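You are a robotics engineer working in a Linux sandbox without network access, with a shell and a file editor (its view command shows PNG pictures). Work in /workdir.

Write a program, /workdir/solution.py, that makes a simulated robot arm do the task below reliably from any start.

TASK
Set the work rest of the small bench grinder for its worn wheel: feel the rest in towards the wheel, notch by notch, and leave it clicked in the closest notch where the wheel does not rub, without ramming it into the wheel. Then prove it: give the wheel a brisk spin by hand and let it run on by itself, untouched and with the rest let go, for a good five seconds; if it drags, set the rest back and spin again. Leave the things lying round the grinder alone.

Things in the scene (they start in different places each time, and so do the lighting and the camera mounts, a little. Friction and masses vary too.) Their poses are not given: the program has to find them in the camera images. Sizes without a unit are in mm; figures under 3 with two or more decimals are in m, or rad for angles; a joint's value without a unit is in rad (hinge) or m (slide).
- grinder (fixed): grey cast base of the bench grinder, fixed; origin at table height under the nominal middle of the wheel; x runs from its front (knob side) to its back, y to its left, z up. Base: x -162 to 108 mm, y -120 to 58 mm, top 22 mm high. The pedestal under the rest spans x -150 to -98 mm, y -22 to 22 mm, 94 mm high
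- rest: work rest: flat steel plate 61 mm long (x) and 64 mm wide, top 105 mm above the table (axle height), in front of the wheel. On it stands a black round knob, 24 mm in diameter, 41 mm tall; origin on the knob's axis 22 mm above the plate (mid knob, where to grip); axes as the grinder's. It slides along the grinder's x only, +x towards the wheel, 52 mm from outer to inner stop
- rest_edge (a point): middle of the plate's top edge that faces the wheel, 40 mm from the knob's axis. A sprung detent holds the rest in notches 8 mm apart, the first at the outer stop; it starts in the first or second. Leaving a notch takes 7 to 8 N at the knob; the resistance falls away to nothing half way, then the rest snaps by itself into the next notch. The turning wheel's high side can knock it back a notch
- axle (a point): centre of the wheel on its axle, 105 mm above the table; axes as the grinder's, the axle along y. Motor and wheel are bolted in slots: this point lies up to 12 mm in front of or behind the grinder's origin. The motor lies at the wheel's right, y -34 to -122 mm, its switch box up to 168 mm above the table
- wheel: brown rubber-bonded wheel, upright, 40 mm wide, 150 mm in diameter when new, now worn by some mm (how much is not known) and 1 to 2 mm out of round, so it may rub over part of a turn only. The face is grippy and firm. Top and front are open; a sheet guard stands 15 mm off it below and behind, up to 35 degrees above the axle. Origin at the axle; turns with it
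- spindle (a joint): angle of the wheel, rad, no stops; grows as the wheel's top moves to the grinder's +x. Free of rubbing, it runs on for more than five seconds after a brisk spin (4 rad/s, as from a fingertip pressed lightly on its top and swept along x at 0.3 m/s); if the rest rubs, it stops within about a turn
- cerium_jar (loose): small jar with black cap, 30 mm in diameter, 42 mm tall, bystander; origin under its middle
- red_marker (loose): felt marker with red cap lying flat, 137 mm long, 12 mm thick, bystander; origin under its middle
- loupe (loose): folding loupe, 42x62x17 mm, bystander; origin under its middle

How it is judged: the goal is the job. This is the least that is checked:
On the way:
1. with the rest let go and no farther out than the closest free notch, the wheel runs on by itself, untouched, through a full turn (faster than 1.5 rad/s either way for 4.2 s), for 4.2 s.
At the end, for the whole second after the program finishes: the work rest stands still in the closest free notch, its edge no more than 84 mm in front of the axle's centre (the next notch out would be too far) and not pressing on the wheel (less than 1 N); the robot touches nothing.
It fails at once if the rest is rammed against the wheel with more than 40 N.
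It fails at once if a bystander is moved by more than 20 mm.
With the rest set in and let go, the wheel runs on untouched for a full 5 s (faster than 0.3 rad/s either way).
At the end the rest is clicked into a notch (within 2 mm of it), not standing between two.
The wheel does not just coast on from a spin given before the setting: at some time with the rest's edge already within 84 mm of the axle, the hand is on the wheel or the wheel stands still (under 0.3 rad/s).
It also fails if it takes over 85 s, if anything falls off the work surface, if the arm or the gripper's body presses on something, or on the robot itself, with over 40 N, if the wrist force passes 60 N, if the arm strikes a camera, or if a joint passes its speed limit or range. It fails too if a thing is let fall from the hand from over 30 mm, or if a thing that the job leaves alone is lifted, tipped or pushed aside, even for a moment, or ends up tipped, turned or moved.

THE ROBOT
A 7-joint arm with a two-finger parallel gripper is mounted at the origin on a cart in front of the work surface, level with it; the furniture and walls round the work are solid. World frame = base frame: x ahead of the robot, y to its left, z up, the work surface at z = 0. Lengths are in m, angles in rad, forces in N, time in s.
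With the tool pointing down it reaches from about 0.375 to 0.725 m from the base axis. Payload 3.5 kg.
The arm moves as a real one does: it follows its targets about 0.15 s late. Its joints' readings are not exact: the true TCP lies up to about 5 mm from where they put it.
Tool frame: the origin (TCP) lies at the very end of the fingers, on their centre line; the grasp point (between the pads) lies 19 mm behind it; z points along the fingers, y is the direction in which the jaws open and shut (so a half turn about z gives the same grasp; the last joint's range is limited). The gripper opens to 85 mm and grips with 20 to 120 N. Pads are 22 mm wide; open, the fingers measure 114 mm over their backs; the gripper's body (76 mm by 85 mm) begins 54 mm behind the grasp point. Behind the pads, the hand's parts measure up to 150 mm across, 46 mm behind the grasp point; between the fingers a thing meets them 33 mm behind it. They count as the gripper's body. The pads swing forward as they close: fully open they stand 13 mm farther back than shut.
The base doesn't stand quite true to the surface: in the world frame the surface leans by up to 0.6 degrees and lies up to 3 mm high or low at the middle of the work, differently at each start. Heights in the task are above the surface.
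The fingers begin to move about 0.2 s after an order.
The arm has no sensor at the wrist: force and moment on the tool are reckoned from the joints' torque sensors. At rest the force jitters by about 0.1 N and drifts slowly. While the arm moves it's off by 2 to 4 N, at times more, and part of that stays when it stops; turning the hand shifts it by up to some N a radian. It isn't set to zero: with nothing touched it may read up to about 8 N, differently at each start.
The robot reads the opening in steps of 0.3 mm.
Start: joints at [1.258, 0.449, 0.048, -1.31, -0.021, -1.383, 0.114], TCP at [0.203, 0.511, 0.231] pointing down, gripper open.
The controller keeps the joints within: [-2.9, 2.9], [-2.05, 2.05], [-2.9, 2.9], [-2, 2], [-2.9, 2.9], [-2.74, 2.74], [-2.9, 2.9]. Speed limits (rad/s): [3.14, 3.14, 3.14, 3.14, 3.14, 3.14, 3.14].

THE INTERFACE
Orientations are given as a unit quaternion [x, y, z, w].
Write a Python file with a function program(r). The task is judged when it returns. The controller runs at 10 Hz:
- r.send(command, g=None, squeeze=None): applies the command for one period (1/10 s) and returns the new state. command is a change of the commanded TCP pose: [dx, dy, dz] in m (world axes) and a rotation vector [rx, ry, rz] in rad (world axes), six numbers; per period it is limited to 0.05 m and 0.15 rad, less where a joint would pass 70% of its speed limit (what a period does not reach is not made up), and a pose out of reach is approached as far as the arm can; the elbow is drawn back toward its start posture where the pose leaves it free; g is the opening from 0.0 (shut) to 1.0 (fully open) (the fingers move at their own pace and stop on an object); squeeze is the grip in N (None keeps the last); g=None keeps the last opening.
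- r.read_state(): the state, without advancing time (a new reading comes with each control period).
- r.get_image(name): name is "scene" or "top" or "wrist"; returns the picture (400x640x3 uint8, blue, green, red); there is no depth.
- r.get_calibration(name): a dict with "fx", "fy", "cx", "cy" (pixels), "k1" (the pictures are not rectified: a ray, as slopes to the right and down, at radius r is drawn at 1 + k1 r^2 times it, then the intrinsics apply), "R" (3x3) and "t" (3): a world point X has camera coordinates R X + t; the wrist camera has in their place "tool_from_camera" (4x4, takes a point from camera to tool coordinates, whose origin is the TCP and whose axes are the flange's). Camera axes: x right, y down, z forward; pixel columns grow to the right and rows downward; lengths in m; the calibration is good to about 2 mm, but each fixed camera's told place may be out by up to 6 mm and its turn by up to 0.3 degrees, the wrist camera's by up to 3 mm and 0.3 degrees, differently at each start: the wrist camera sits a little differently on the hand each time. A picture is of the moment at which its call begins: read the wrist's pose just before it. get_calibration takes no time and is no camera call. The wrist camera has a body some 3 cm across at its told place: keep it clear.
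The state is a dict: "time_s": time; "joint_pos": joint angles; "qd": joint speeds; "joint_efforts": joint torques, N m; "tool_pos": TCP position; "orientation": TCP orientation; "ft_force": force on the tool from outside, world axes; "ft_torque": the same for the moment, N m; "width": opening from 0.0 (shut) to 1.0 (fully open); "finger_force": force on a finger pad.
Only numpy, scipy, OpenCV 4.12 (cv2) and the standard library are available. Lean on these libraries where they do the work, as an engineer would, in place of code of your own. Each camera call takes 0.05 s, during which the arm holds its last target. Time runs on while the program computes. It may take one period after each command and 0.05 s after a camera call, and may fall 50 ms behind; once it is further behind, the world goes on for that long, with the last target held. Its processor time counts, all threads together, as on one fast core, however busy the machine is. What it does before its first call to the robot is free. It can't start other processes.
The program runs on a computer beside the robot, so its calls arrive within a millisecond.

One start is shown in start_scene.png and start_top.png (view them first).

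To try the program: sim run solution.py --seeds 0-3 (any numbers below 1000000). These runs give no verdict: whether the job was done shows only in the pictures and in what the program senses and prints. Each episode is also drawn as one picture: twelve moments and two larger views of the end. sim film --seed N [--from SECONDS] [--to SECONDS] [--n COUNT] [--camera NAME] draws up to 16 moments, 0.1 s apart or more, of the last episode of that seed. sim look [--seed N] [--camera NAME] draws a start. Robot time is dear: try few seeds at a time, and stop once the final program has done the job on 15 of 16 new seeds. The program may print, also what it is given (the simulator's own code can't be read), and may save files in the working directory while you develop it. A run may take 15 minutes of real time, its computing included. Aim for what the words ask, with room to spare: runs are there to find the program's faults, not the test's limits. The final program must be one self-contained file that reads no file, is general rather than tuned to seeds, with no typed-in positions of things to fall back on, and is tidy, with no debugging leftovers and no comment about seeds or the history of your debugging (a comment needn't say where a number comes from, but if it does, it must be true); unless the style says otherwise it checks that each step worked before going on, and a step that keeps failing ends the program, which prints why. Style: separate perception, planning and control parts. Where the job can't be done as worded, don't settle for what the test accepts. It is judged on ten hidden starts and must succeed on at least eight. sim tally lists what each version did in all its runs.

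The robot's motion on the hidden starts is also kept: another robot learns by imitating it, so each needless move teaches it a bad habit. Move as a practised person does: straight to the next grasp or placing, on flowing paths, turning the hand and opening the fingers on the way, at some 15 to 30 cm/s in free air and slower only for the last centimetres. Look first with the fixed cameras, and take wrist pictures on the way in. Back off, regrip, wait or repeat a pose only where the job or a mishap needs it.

View /workdir/start_scene.png

View /workdir/start_top.png

```bash
cd /workdir; ls -la; sim --help; sim run --help; sim look --help; sim film --help; python3 -V; nproc
```

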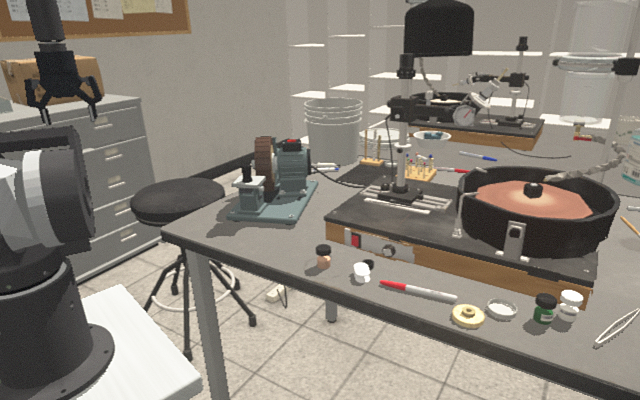

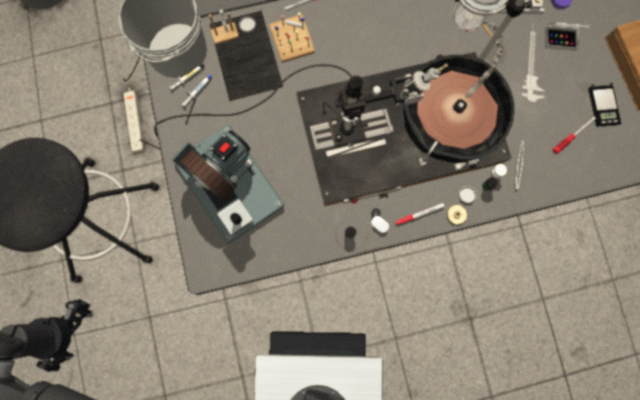

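```text
total 856
drwxr-xr-x  3 agent agent   4096 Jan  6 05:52 .
drwxr-xr-x 23 root  root    4096 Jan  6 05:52 ..
drwxr-xr-x  2 agent agent   4096 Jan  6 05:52 pics
-rw-r--r--  1 agent agent 457508 Jan  1  1970 start_scene.png
-rw-r--r--  1 agent agent 403053 Jan  1  1970 start_top.png
usage: sim [-h] {run,look,film,tally} ...

positional arguments:
  {run,look,film,tally}

options:
  -h, --help            show this help message and exit
usage: sim run [-h] [--seeds SEEDS] [--film] program

positional arguments:
  program

options:
  -h, --help     show this help message and exit
  --seeds SEEDS
  --film
usage: sim look [-h] [--seed SEED] [--camera CAMERA]

options:
  -h, --help       show this help message and exit
  --seed SEED
  --camera CAMERA
usage: sim film [-h] [--seed SEED] [--from START] [--to STOP] [--n N]
                [--camera CAMERA]

options:
  -h, --help       show this help message and exit
  --seed SEED
  --from START
  --to STOP
  --n N
  --camera CAMERA
Python 3.13.15
4
```

```bash
cd /workdir; for s in 0 1 2 3 4 5; do sim look --seed $s --camera top;  sim look --seed $s --camera scene; done; sim look --seed 0 --camera wrist; ls pics; sim tally
```

```text
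picture: /workdir/pics/look_1.png
picture: /workdir/pics/look_2.png
picture: /workdir/pics/look_3.png
picture: /workdir/pics/look_4.png
picture: /workdir/pics/look_5.png
picture: /workdir/pics/look_6.png
picture: /workdir/pics/look_7.png
picture: /workdir/pics/look_8.png
picture: /workdir/pics/look_9.png
picture: /workdir/pics/look_10.png
picture: /workdir/pics/look_11.png
picture: /workdir/pics/look_12.png
picture: /workdir/pics/look_13.png
look_1.png
look_10.png
look_11.png
look_12.png
look_13.png
look_2.png
look_3.png
look_4.png
look_5.png
look_6.png
look_7.png
look_8.png
look_9.png
no runs yet
```

```bash
cd /workdir; python3 -c "
import cv2,numpy as np
im=[cv2.imread(f'pics/look_{i}.png') for i in range(1,14)]
print([i.shape for i in im])
cv2.imwrite('a.png',np.vstack([np.hstack(im[2*i:2*i+2]) for i in range(3)]))
cv2.imwrite('b.png',np.vstack([np.hstack(im[2*i:2*i+2]) for i in range(3,6)]))
"; python3 -c "import matplotlib; print('mpl')"; pip list 2>/dev/null
```

View /workdir/a.png

View /workdir/b.png

View /workdir/pics/look_13.png

```text
[(400, 640, 3), (400, 640, 3), (400, 640, 3), (400, 640, 3), (400, 640, 3), (400, 640, 3), (400, 640, 3), (400, 640, 3), (400, 640, 3), (400, 640, 3), (400, 640, 3), (400, 640, 3), (400, 640, 3)]
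Traceback (most recent call last):
  File "<string>", line 1, in <module>
    import matplotlib; print('mpl')
    ^^^^^^^^^^^^^^^^^
ModuleNotFoundError: No module named 'matplotlib'
```

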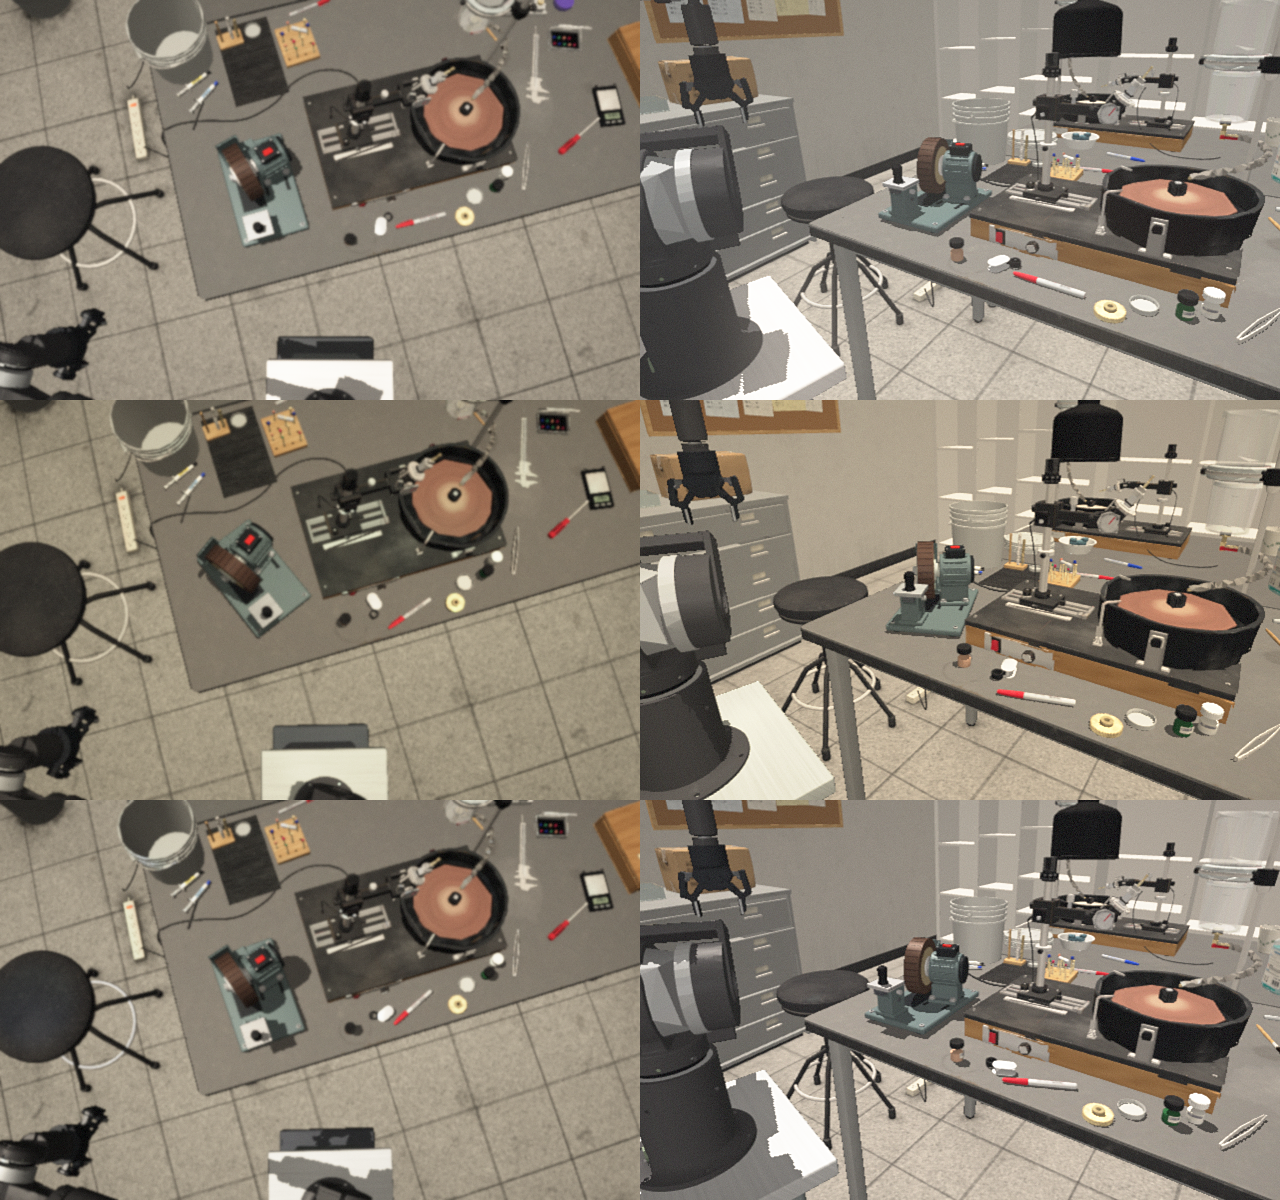

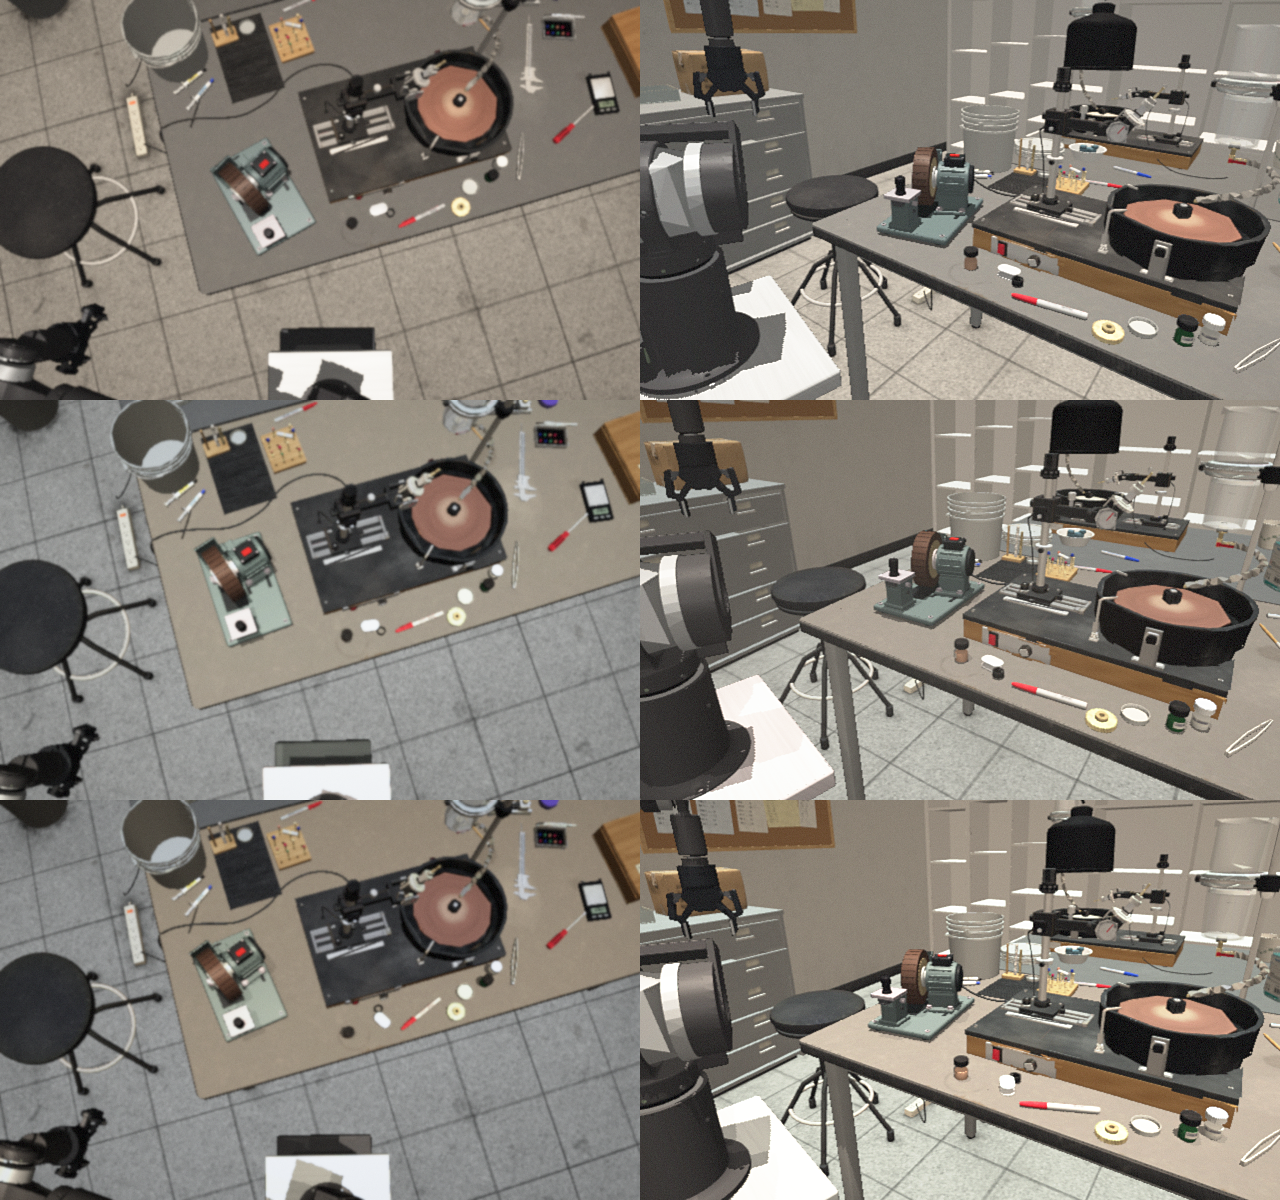

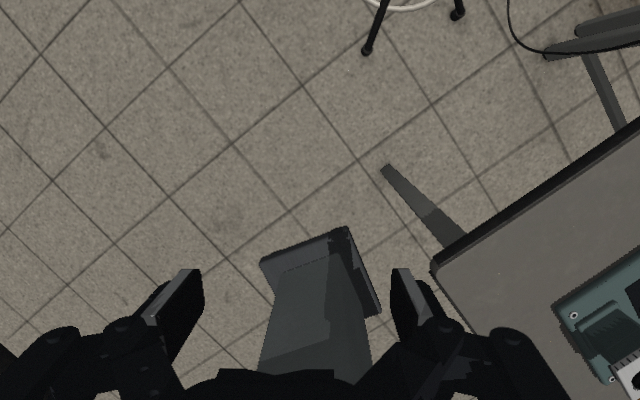

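```bash
cd /workdir; mkdir -p data; cat > probe0.py <<'E'
import pickle,time,numpy as np
def program(r):
    d={'s':r.read_state()}
    for n in ('top','scene','wrist'):
        d[n]=r.get_image(n); d['c'+n]=r.get_calibration(n)
    np.set_printoptions(precision=4,suppress=True)
    print({k:v for k,v in d.items() if k[0]=='c' or k=='s'})
    pickle.dump(d,open(f'/workdir/data/s_{time.time_ns()}.pkl','wb'))
E
time sim run probe0.py --seeds 0-1; ls data
```

```text
seed 0: ran (1.45 s)
  peaks (forces smoothed over 0.04 s; joint_speed as a share of its limit): {'wrist_N': 0.01, 'joint_speed': 0.0}
  printed:
    {'s': {'time_s': 0.0, 'joint_pos': array([ 1.2572,  0.4489,  0.0505, -1.3124, -0.0211, -1.3833,  0.1144]), 'qd': array([-0.0006, -0.0004, -0.0005, -0.0001, -0.0001,  0.0005,  0.0006]), 'joint_efforts': array([  0.6015, -41.9028,  -1.7566,  14.2075,  -1.2099,  -1.4252,
            -0.1008]), 'tool_pos': array([0.2026, 0.5105, 0.2302]), 'orientation': array([ 0.8275,  0.5615, -0.0013,  0.0004]), 'ft_force': array([ 1.7129,  1.6409, -2.6431]), 'ft_torque': array([ 0.2025, -0.3949, -0.1152]), 'finger_force': 0.0, 'width': 1.0004683840749413}, 'ctop': {'fx': 533.011533625633, 'fy': 533.011533625633, 'cx': 316.8921779520308, 'cy': 199.32072753916566, 'k1': -0.08077432661423378, 'R': array([[ 0.0026, -1.    , -0.0031],
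           [-0.9817, -0.0019, -0.1902],
           [ 0.1902,  0.0036, -0.9817]]), 't': array([0.0328, 0.5573, 1.3111])}, 'cscene': {'fx': 418.88324933844535, 'fy': 418.88324933844535, 'cx': 321.97465388672697, 'cy': 198.6988433721756, 'k1': -0.001870577381072653, 'R': array([[ 0.7477, -0.6632, -0.0342],
           [-0.2732, -0.2603, -0.9261],
           [ 0.6052,  0.7018, -0.3758]]), 't': array([-0.3849,  0.2385,  0.6228])}, 'cwrist': {'fx': 321.9686570205357, 'fy': 321.9686570205357, 'cx': 326.7623449688462, 'cy': 208.03173519353317, 'k1': -0.05526427482210144, 'tool_from_camera': array([[-0.0001, -0.9559, -0.2936,  0.0745],
           [ 1.    ,  0.0002, -0.0007,  0.0157],
           [ 0.0007, -0.2936,  0.9559, -0.1427],
           [ 0.    ,  0.    ,  0.    ,  1.    ]])}}
seed 1: ran (1.45 s)
  peaks (forces smoothed over 0.04 s; joint_speed as a share of its limit): {'wrist_N': 0.17, 'joint_speed': 0.0}
  printed:
    {'s': {'time_s': 0.0, 'joint_pos': array([ 1.2605,  0.4513,  0.0505, -1.3124, -0.021 , -1.3808,  0.1145]), 'qd': array([-0.    , -0.    ,  0.001 ,  0.0009, -0.0001,  0.0004,  0.0004]), 'joint_efforts': array([  0.2274, -32.6149,  -1.5695,  14.9622,  -1.6563,   0.5135,
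            -0.1183]), 'tool_pos': array([0.2011, 0.5119, 0.229 ]), 'orientation': array([ 0.8266,  0.5628, -0.0013,  0.0002]), 'ft_force': array([-0.2119, -2.7416, -0.7133]), 'ft_torque': array([-0.1139,  0.0333, -0.1264]), 'finger_force': 0.0, 'width': 1.0004683840749413}, 'ctop': {'fx': 533.011533625633, 'fy': 533.011533625633, 'cx': 316.8921779520308, 'cy': 199.32072753916566, 'k1': -0.08077432661423378, 'R': array([[-0.019 , -0.9998,  0.0043],
           [-0.9872,  0.0181, -0.1582],
           [ 0.1581, -0.0072, -0.9874]]), 't': array([0.027 , 0.5238, 1.3218])}, 'cscene': {'fx': 418.88324933844535, 'fy': 418.88324933844535, 'cx': 321.97465388672697, 'cy': 198.6988433721756, 'k1': -0.001870577381072653, 'R': array([[ 0.7479, -0.6637, -0.0092],
           [-0.2628, -0.2834, -0.9223],
           [ 0.6095,  0.6922, -0.3863]]), 't': array([-0.3971,  0.2413,  0.5981])}, 'cwrist': {'fx': 321.9686570205357, 'fy': 321.9686570205357, 'cx': 326.7623449688462, 'cy': 208.03173519353317, 'k1': -0.05526427482210144, 'tool_from_camera': array([[-0.0001, -0.9559, -0.2936,  0.0745],
           [ 1.    ,  0.0002, -0.0007,  0.0157],
           [ 0.0007, -0.2936,  0.9559, -0.1427],
           [ 0.    ,  0.    ,  0.    ,  1.    ]])}}
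2 run
s_1799214848036125539.pkl
s_1799214849325056786.pkl

real	0m10.426s
user	0m0.064s
sys	0m0.041s
```

```bash
cd /workdir; python3 -c "
import cv2,numpy as np
im=[cv2.imread(f'pics/look_{i}.png') for i in range(1,13)]
t=[cv2.resize(i[110:270,170:330],None,fx=3,fy=3,interpolation=cv2.INTER_CUBIC) for i in im[::2]]
s=[cv2.resize(i[110:270,210:370],None,fx=3,fy=3,interpolation=cv2.INTER_CUBIC) for i in im[1::2]]
cv2.imwrite('a.png',np.vstack([np.hstack(t[:3]),np.hstack(t[3:]),np.hstack(s[:3])]))
"
cat > probe1.py <<'E'
import pickle,time,numpy as np,cv2
from scipy.spatial.transform import Rotation as Rot
def back(c,uv,z):
    K=np.array([[c['fx'],0,c['cx']],[0,c['fy'],c['cy']],[0,0,1]])
    n=cv2.undistortPoints(np.array([[uv]],float),K,np.array([c['k1'],0,0,0]))[0,0]
    o=-c['R'].T@c['t']; d=c['R'].T@np.r_[n,1]
    return o+d*(z-o[2])/d[2]
E
python3 -c "
from probe1 import *
import glob
f=sorted(glob.glob('data/s_*'))
d=pickle.load(open(f[0],'rb'));c=d['ctop']
print(back(c,(260,228),.146),back(c,(240,170),.175),back(c,(265,154),.168))
d=pickle.load(open(f[1],'rb'));c=d['ctop']
print(back(c,(266,211),.146),back(c,(229,163),.175),back(c,(250,142),.168))
"
```

View /workdir/a.png

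```text
[0.47001026 0.16800953 0.146     ] [0.60377186 0.21524403 0.175     ] [0.64488203 0.15773628 0.168     ]
[0.48183554 0.13818847 0.146     ] [0.59242865 0.22168783 0.175     ] [0.64395427 0.17352701 0.168     ]
```

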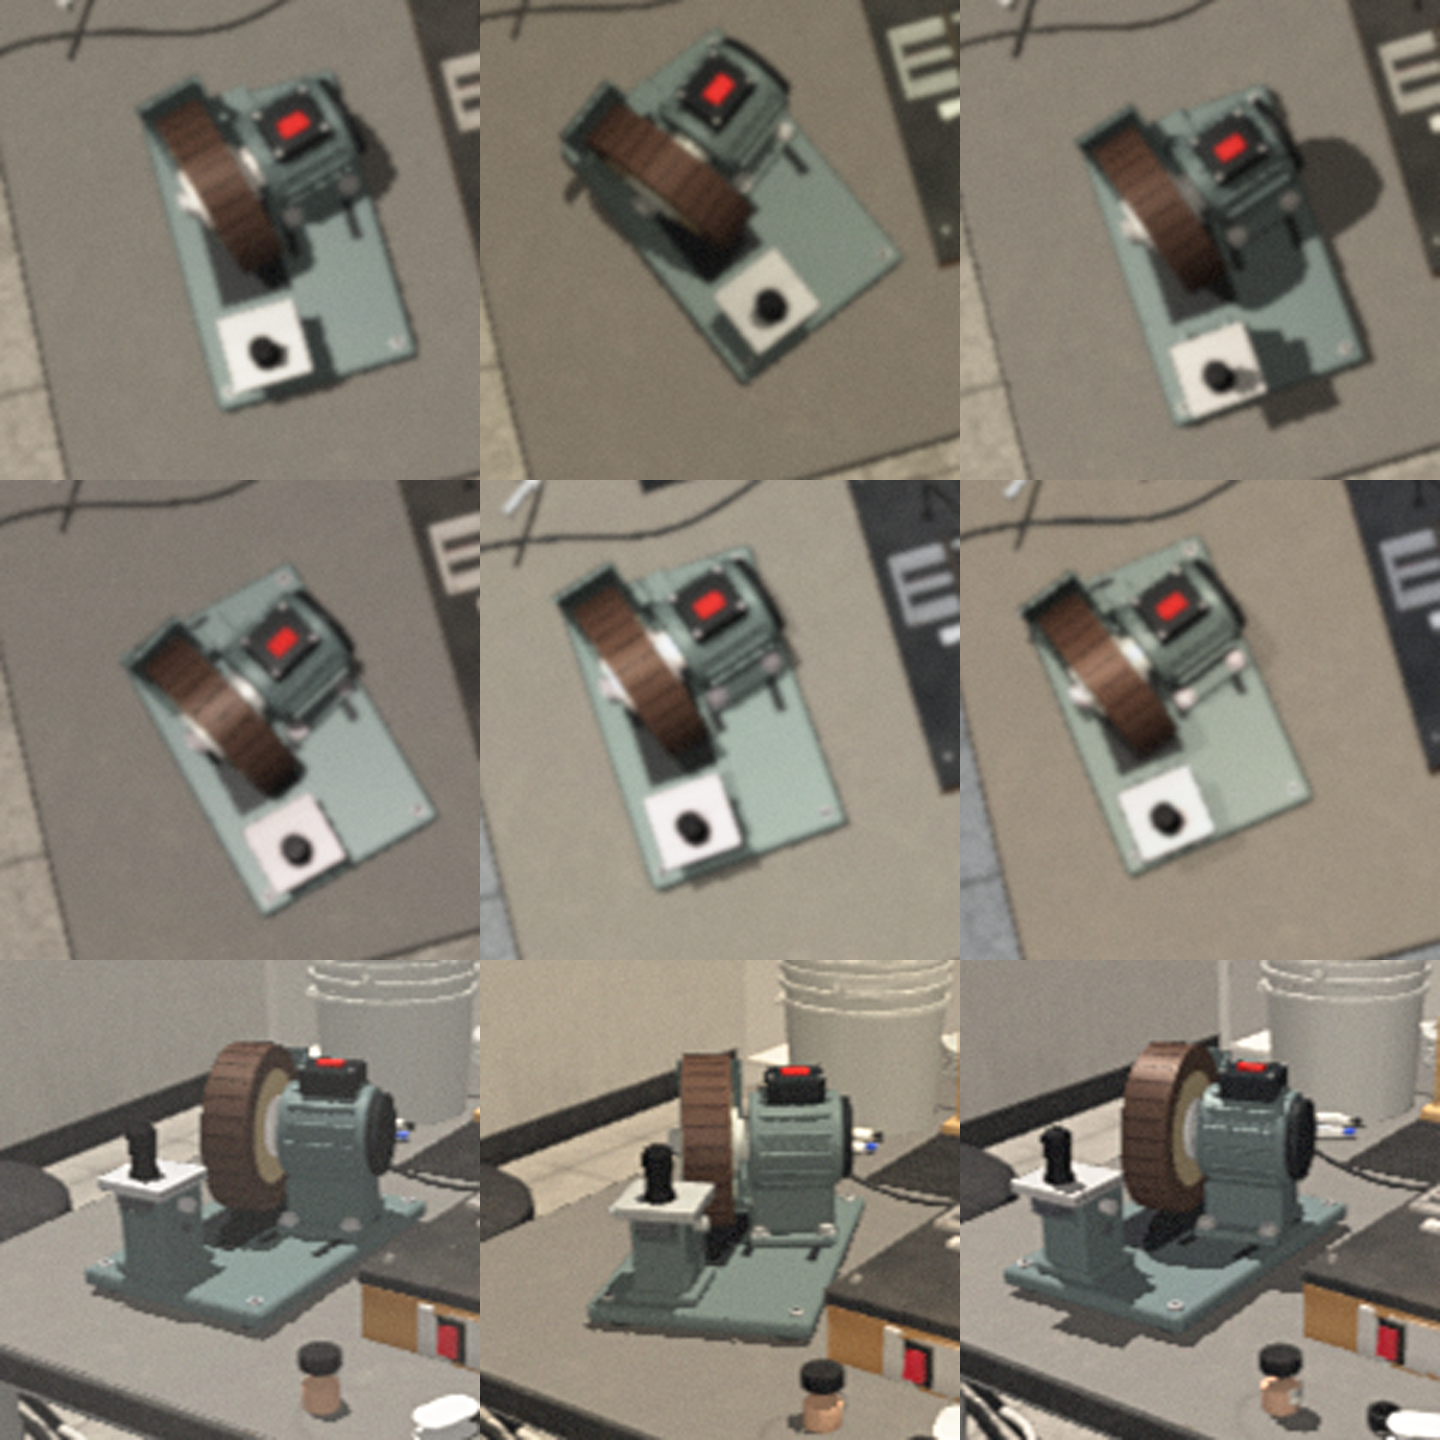

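```bash
cd /workdir; cat > lib0.py <<'E'
import pickle,time,numpy as np,cv2
from scipy.spatial.transform import Rotation as Rot
from scipy.ndimage import map_coordinates
class Camera:
    def __init__(s,cal,state=None):
        s.f=np.array([cal['fx'],cal['fy']]); s.c=np.array([cal['cx'],cal['cy']]); s.k1=cal['k1']
        if state is None:
            s.R=np.array(cal['R']).T; s.o=-s.R@np.array(cal['t'])
        else:
            T=np.array(cal['tool_from_camera']); Rt=Rot.from_quat(state['orientation']).as_matrix()
            s.R=Rt@T[:3,:3]; s.o=state['tool_pos']+Rt@T[:3,3]
    def project(s,X):
        p=(np.asarray(X)-s.o)@s.R; n=p[...,:2]/p[...,2:]
        return n*(1+s.k1*(n**2).sum(-1,keepdims=True))*s.f+s.c
    def on_plane(s,uv,z):
        d=(np.asarray(uv,float)-s.c)/s.f; n=d
        for _ in range(6): n=d/(1+s.k1*(n**2).sum(-1,keepdims=True))
        ray=np.concatenate([n,np.ones_like(n[...,:1])],-1)@s.R.T
        return s.o+ray*(z-s.o[2])/ray[...,2:]
def sample(img,uv):
    return map_coordinates(img,[uv[...,1],uv[...,0]],order=1,mode='nearest')
def coarse(img,cam):
    b,g,r=cv2.split(img.astype(np.float32)); grey=(b+g+r)/3
    red=((r>1.9*g)&(r>1.9*b)&(r>110)).astype(np.uint8)
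    brown=np.clip(((r-g)/(r+g+10)-0.06)/0.08,0,1)*(r<2*g)
    n,_,st,cen=cv2.connectedComponentsWithStats(red)
    yaw=np.radians(np.arange(-180,180,1.5))[:,None,None]; reach=np.arange(0.10,0.175,0.002)[None,:,None]
    ang=np.linspace(0,2*np.pi,12,endpoint=False)
    best=(0,)
    for i in range(1,n):
        if not 12<=st[i,4]<=200: continue
        sw=cam.on_plane(cen[i],0.168)
        def look(m,x,y,z):
            y=y+0.075
            X=np.stack(np.broadcast_arrays(sw[0]+x*np.cos(yaw)-y*np.sin(yaw),sw[1]+x*np.sin(yaw)+y*np.cos(yaw),z),-1)
            return sample(m,cam.project(X))
        a,y=[v.ravel() for v in np.meshgrid(np.linspace(-.7,.7,7),[-.013,0,.013])]
        wheel=look(brown,0.072*np.sin(a),y,0.105+0.072*np.cos(a)).mean(-1)
        ring=look(grey,-reach+0.002+0.021*np.cos(ang),0.024*np.sin(ang),0.105).mean(-1)
        core=look(grey,-reach+0.007*np.cos(ang),0.007*np.sin(ang),0.135).mean(-1)
        sc=wheel*(ring-core)/255
        j,k=np.unravel_index(sc.argmax(),sc.shape)
        if sc[j,k]>best[0]:
            t=yaw[j,0,0]; ex=np.array([np.cos(t),np.sin(t),0]); ey=np.array([-ex[1],ex[0],0])
            ax=sw+0.075*ey; best=(sc[j,k],t,ax,ax-reach[0,k,0]*ex)
    return best
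E
cat > probe1.py <<'E'
exec(open('/workdir/lib0.py').read())
def down(y): return Rot.from_euler('z',y)*Rot.from_euler('x',np.pi)
def program(r):
    np.set_printoptions(precision=4,suppress=True)
    d={'s':r.read_state(),'w':[],'log':[]}
    for n in ('top','scene','wrist'):
        d[n]=r.get_image(n); d['c'+n]=r.get_calibration(n)
    sc,yaw,ax,kn=coarse(d['top'],Camera(d['ctop'])); print(sc,np.degrees(yaw),ax,kn,r.read_state()['time_s'])
    d['coarse']=(sc,yaw,ax,kn)
    ex=np.array([np.cos(yaw),np.sin(yaw),0]);ey=np.array([-ex[1],ex[0],0])
    S={'p':d['s']['tool_pos'].copy(),'R':Rot.from_quat(d['s']['orientation'])}
    def go(p,R,n,hold=4):
        p0,R0=S['p'],S['R']; rv=(R*R0.inv()).as_rotvec()
        for i in range(1,n+1+hold):
            u=min(i/n,1);u=u*u*(3-2*u)
            pp=p0+(p-p0)*u; RR=Rot.from_rotvec(rv*u)*R0
            s=r.send(np.r_[pp-S['p'],(RR*S['R'].inv()).as_rotvec()]); S['p'],S['R']=pp,RR
            d['log'].append((pp,s))
            if i%3==0 or i==n+hold: d['w'].append((s,r.get_image('wrist')))
        print(p,s['tool_pos']-p,s['ft_force'],s['joint_pos'])
    go(np.r_[kn[:2],.23],down(yaw),22)
    go(np.r_[kn[:2],.175],down(yaw),6)
    go(np.r_[kn[:2],.23]+ex*.04,down(yaw),6)
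    go(np.r_[kn[:2],.22]+ex*.1,down(yaw),6)
    pickle.dump(d,open(f'/workdir/data/p1_{time.time_ns()}.pkl','wb'))
E
python3 -c "
from lib0 import *
import glob
for f in sorted(glob.glob('data/s_*')):
    d=pickle.load(open(f,'rb'));t=time.time();print(coarse(d['top'],Camera(d['ctop'])),time.time()-t)
"; sim run probe1.py --seeds 0-1
python3 -c "
from lib0 import *
import glob
d=pickle.load(open(sorted(glob.glob('data/p1_*'))[0],'rb'));w=d['w'];print(len(w))
for s,i in w: print(s['time_s'],s['tool_pos'])
cv2.imwrite('a.png',np.vstack([np.hstack([w[k][1] for k in row]) for row in [(2,3),(4,5),(8,12),(16,20)]]))
"
```

View /workdir/a.png

```text
(np.float32(0.47112244), np.float64(0.3141592653589793), array([0.62885122, 0.22420304, 0.168     ]), array([0.47478007, 0.17414229, 0.168     ])) 0.3040347099304199
(np.float32(0.43642625), np.float64(0.6806784082777885), array([0.60360574, 0.23380253, 0.168     ]), array([0.48392526, 0.13688719, 0.168     ])) 0.2270972728729248
seed 0: ran (8.18 s, 0.08 s of it while the program computed)
  peaks (forces smoothed over 0.04 s; joint_speed as a share of its limit): {'wrist_N': 2.15, 'joint_speed': 0.15}
  printed:
    0.47112244 18.0 [0.6289 0.2242 0.168 ] [0.4748 0.1741 0.168 ] 0.2333
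    [0.4748 0.1741 0.23  ] [0.0015 0.0015 0.0008] [ 5.2654 -0.472  -3.2807] [ 0.5995  0.4014 -0.1983 -1.407   0.078  -1.338   0.0839]
    [0.4748 0.1741 0.175 ] [ 0.0007  0.0004 -0.0002] [ 3.9845  0.3196 -4.4927] [ 0.5615  0.4282 -0.1427 -1.5198  0.0618 -1.1982  0.0952]
    [0.5128 0.1865 0.23  ] [0.0009 0.0007 0.001 ] [ 3.8234 -0.1408 -3.8406] [ 0.4896  0.4629 -0.0631 -1.2995  0.0275 -1.3774  0.1139]
    [0.5699 0.205  0.22  ] [0.0011 0.0006 0.001 ] [ 3.0438  0.3729 -4.0373] [ 0.4237  0.6021  0.0209 -1.099  -0.0131 -1.4378  0.1288]
seed 1: ran (8.16 s, 0.06 s of it while the program computed)
  peaks (forces smoothed over 0.04 s; joint_speed as a share of its limit): {'wrist_N': 2.39, 'joint_speed': 0.17}
  printed:
    0.43642625 39.0 [0.6036 0.2338 0.168 ] [0.4839 0.1369 0.168 ] 0.2083
    [0.4839 0.1369 0.23  ] [ 0.0028 -0.      0.0018] [-1.3729 -2.2308 -0.5421] [ 0.5082  0.3919 -0.1801 -1.4148  0.0701 -1.3391 -0.3527]
    [0.4839 0.1369 0.175 ] [ 0.0022 -0.0009  0.0012] [-2.2086 -1.6974 -1.7363] [ 0.4742  0.4197 -0.1309 -1.5263  0.0565 -1.1989 -0.3432]
    [0.515  0.1621 0.23  ] [ 0.0026 -0.0008  0.0023] [-1.4763 -1.9917 -0.2647] [ 0.4368  0.448  -0.0533 -1.3168  0.0232 -1.3739 -0.2927]
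    [0.5616 0.1998 0.22  ] [ 0.0026 -0.0008  0.0023] [ 0.2418 -2.1105 -0.5646] [ 0.4144  0.5773  0.0264 -1.1353 -0.0151 -1.4261 -0.2382]
seed 0 drawn, picture: /workdir/pics/film_4_0.png
seed 1 drawn, picture: /workdir/pics/film_4_1.png
2 run
21
0.5083 [0.20737052 0.5046482  0.22973546]
0.8583 [0.23650446 0.46745774 0.23132633]
1.2083 [0.28246395 0.40745664 0.23170383]
1.5583 [0.33787912 0.33455128 0.23190321]
1.9083 [0.39323101 0.25839971 0.23238102]
2.2583 [0.44193085 0.19320461 0.23269299]
2.6083 [0.47516002 0.14750619 0.23290977]
2.9583 [0.48577548 0.13633691 0.23220437]
3.2083 [0.48675967 0.13684101 0.23181389]
3.5583 [0.48592515 0.1369791  0.22229689]
3.9083 [0.4860264  0.13607512 0.18612231]
4.2583 [0.48621269 0.13599132 0.17691296]
4.4083 [0.48611839 0.13596116 0.17620039]
4.7583 [0.49238639 0.14099332 0.18924853]
5.1083 [0.51271869 0.15743596 0.2248282 ]
5.4583 [0.51753053 0.16123973 0.23244778]
5.6083 [0.51757722 0.16129466 0.23229184]
5.9583 [0.5264509  0.16871933 0.23064311]
6.3083 [0.55646802 0.19313471 0.22372561]
6.6583 [0.5640527  0.19892943 0.22239958]
6.8083 [0.56422444 0.19903078 0.22230031]
```

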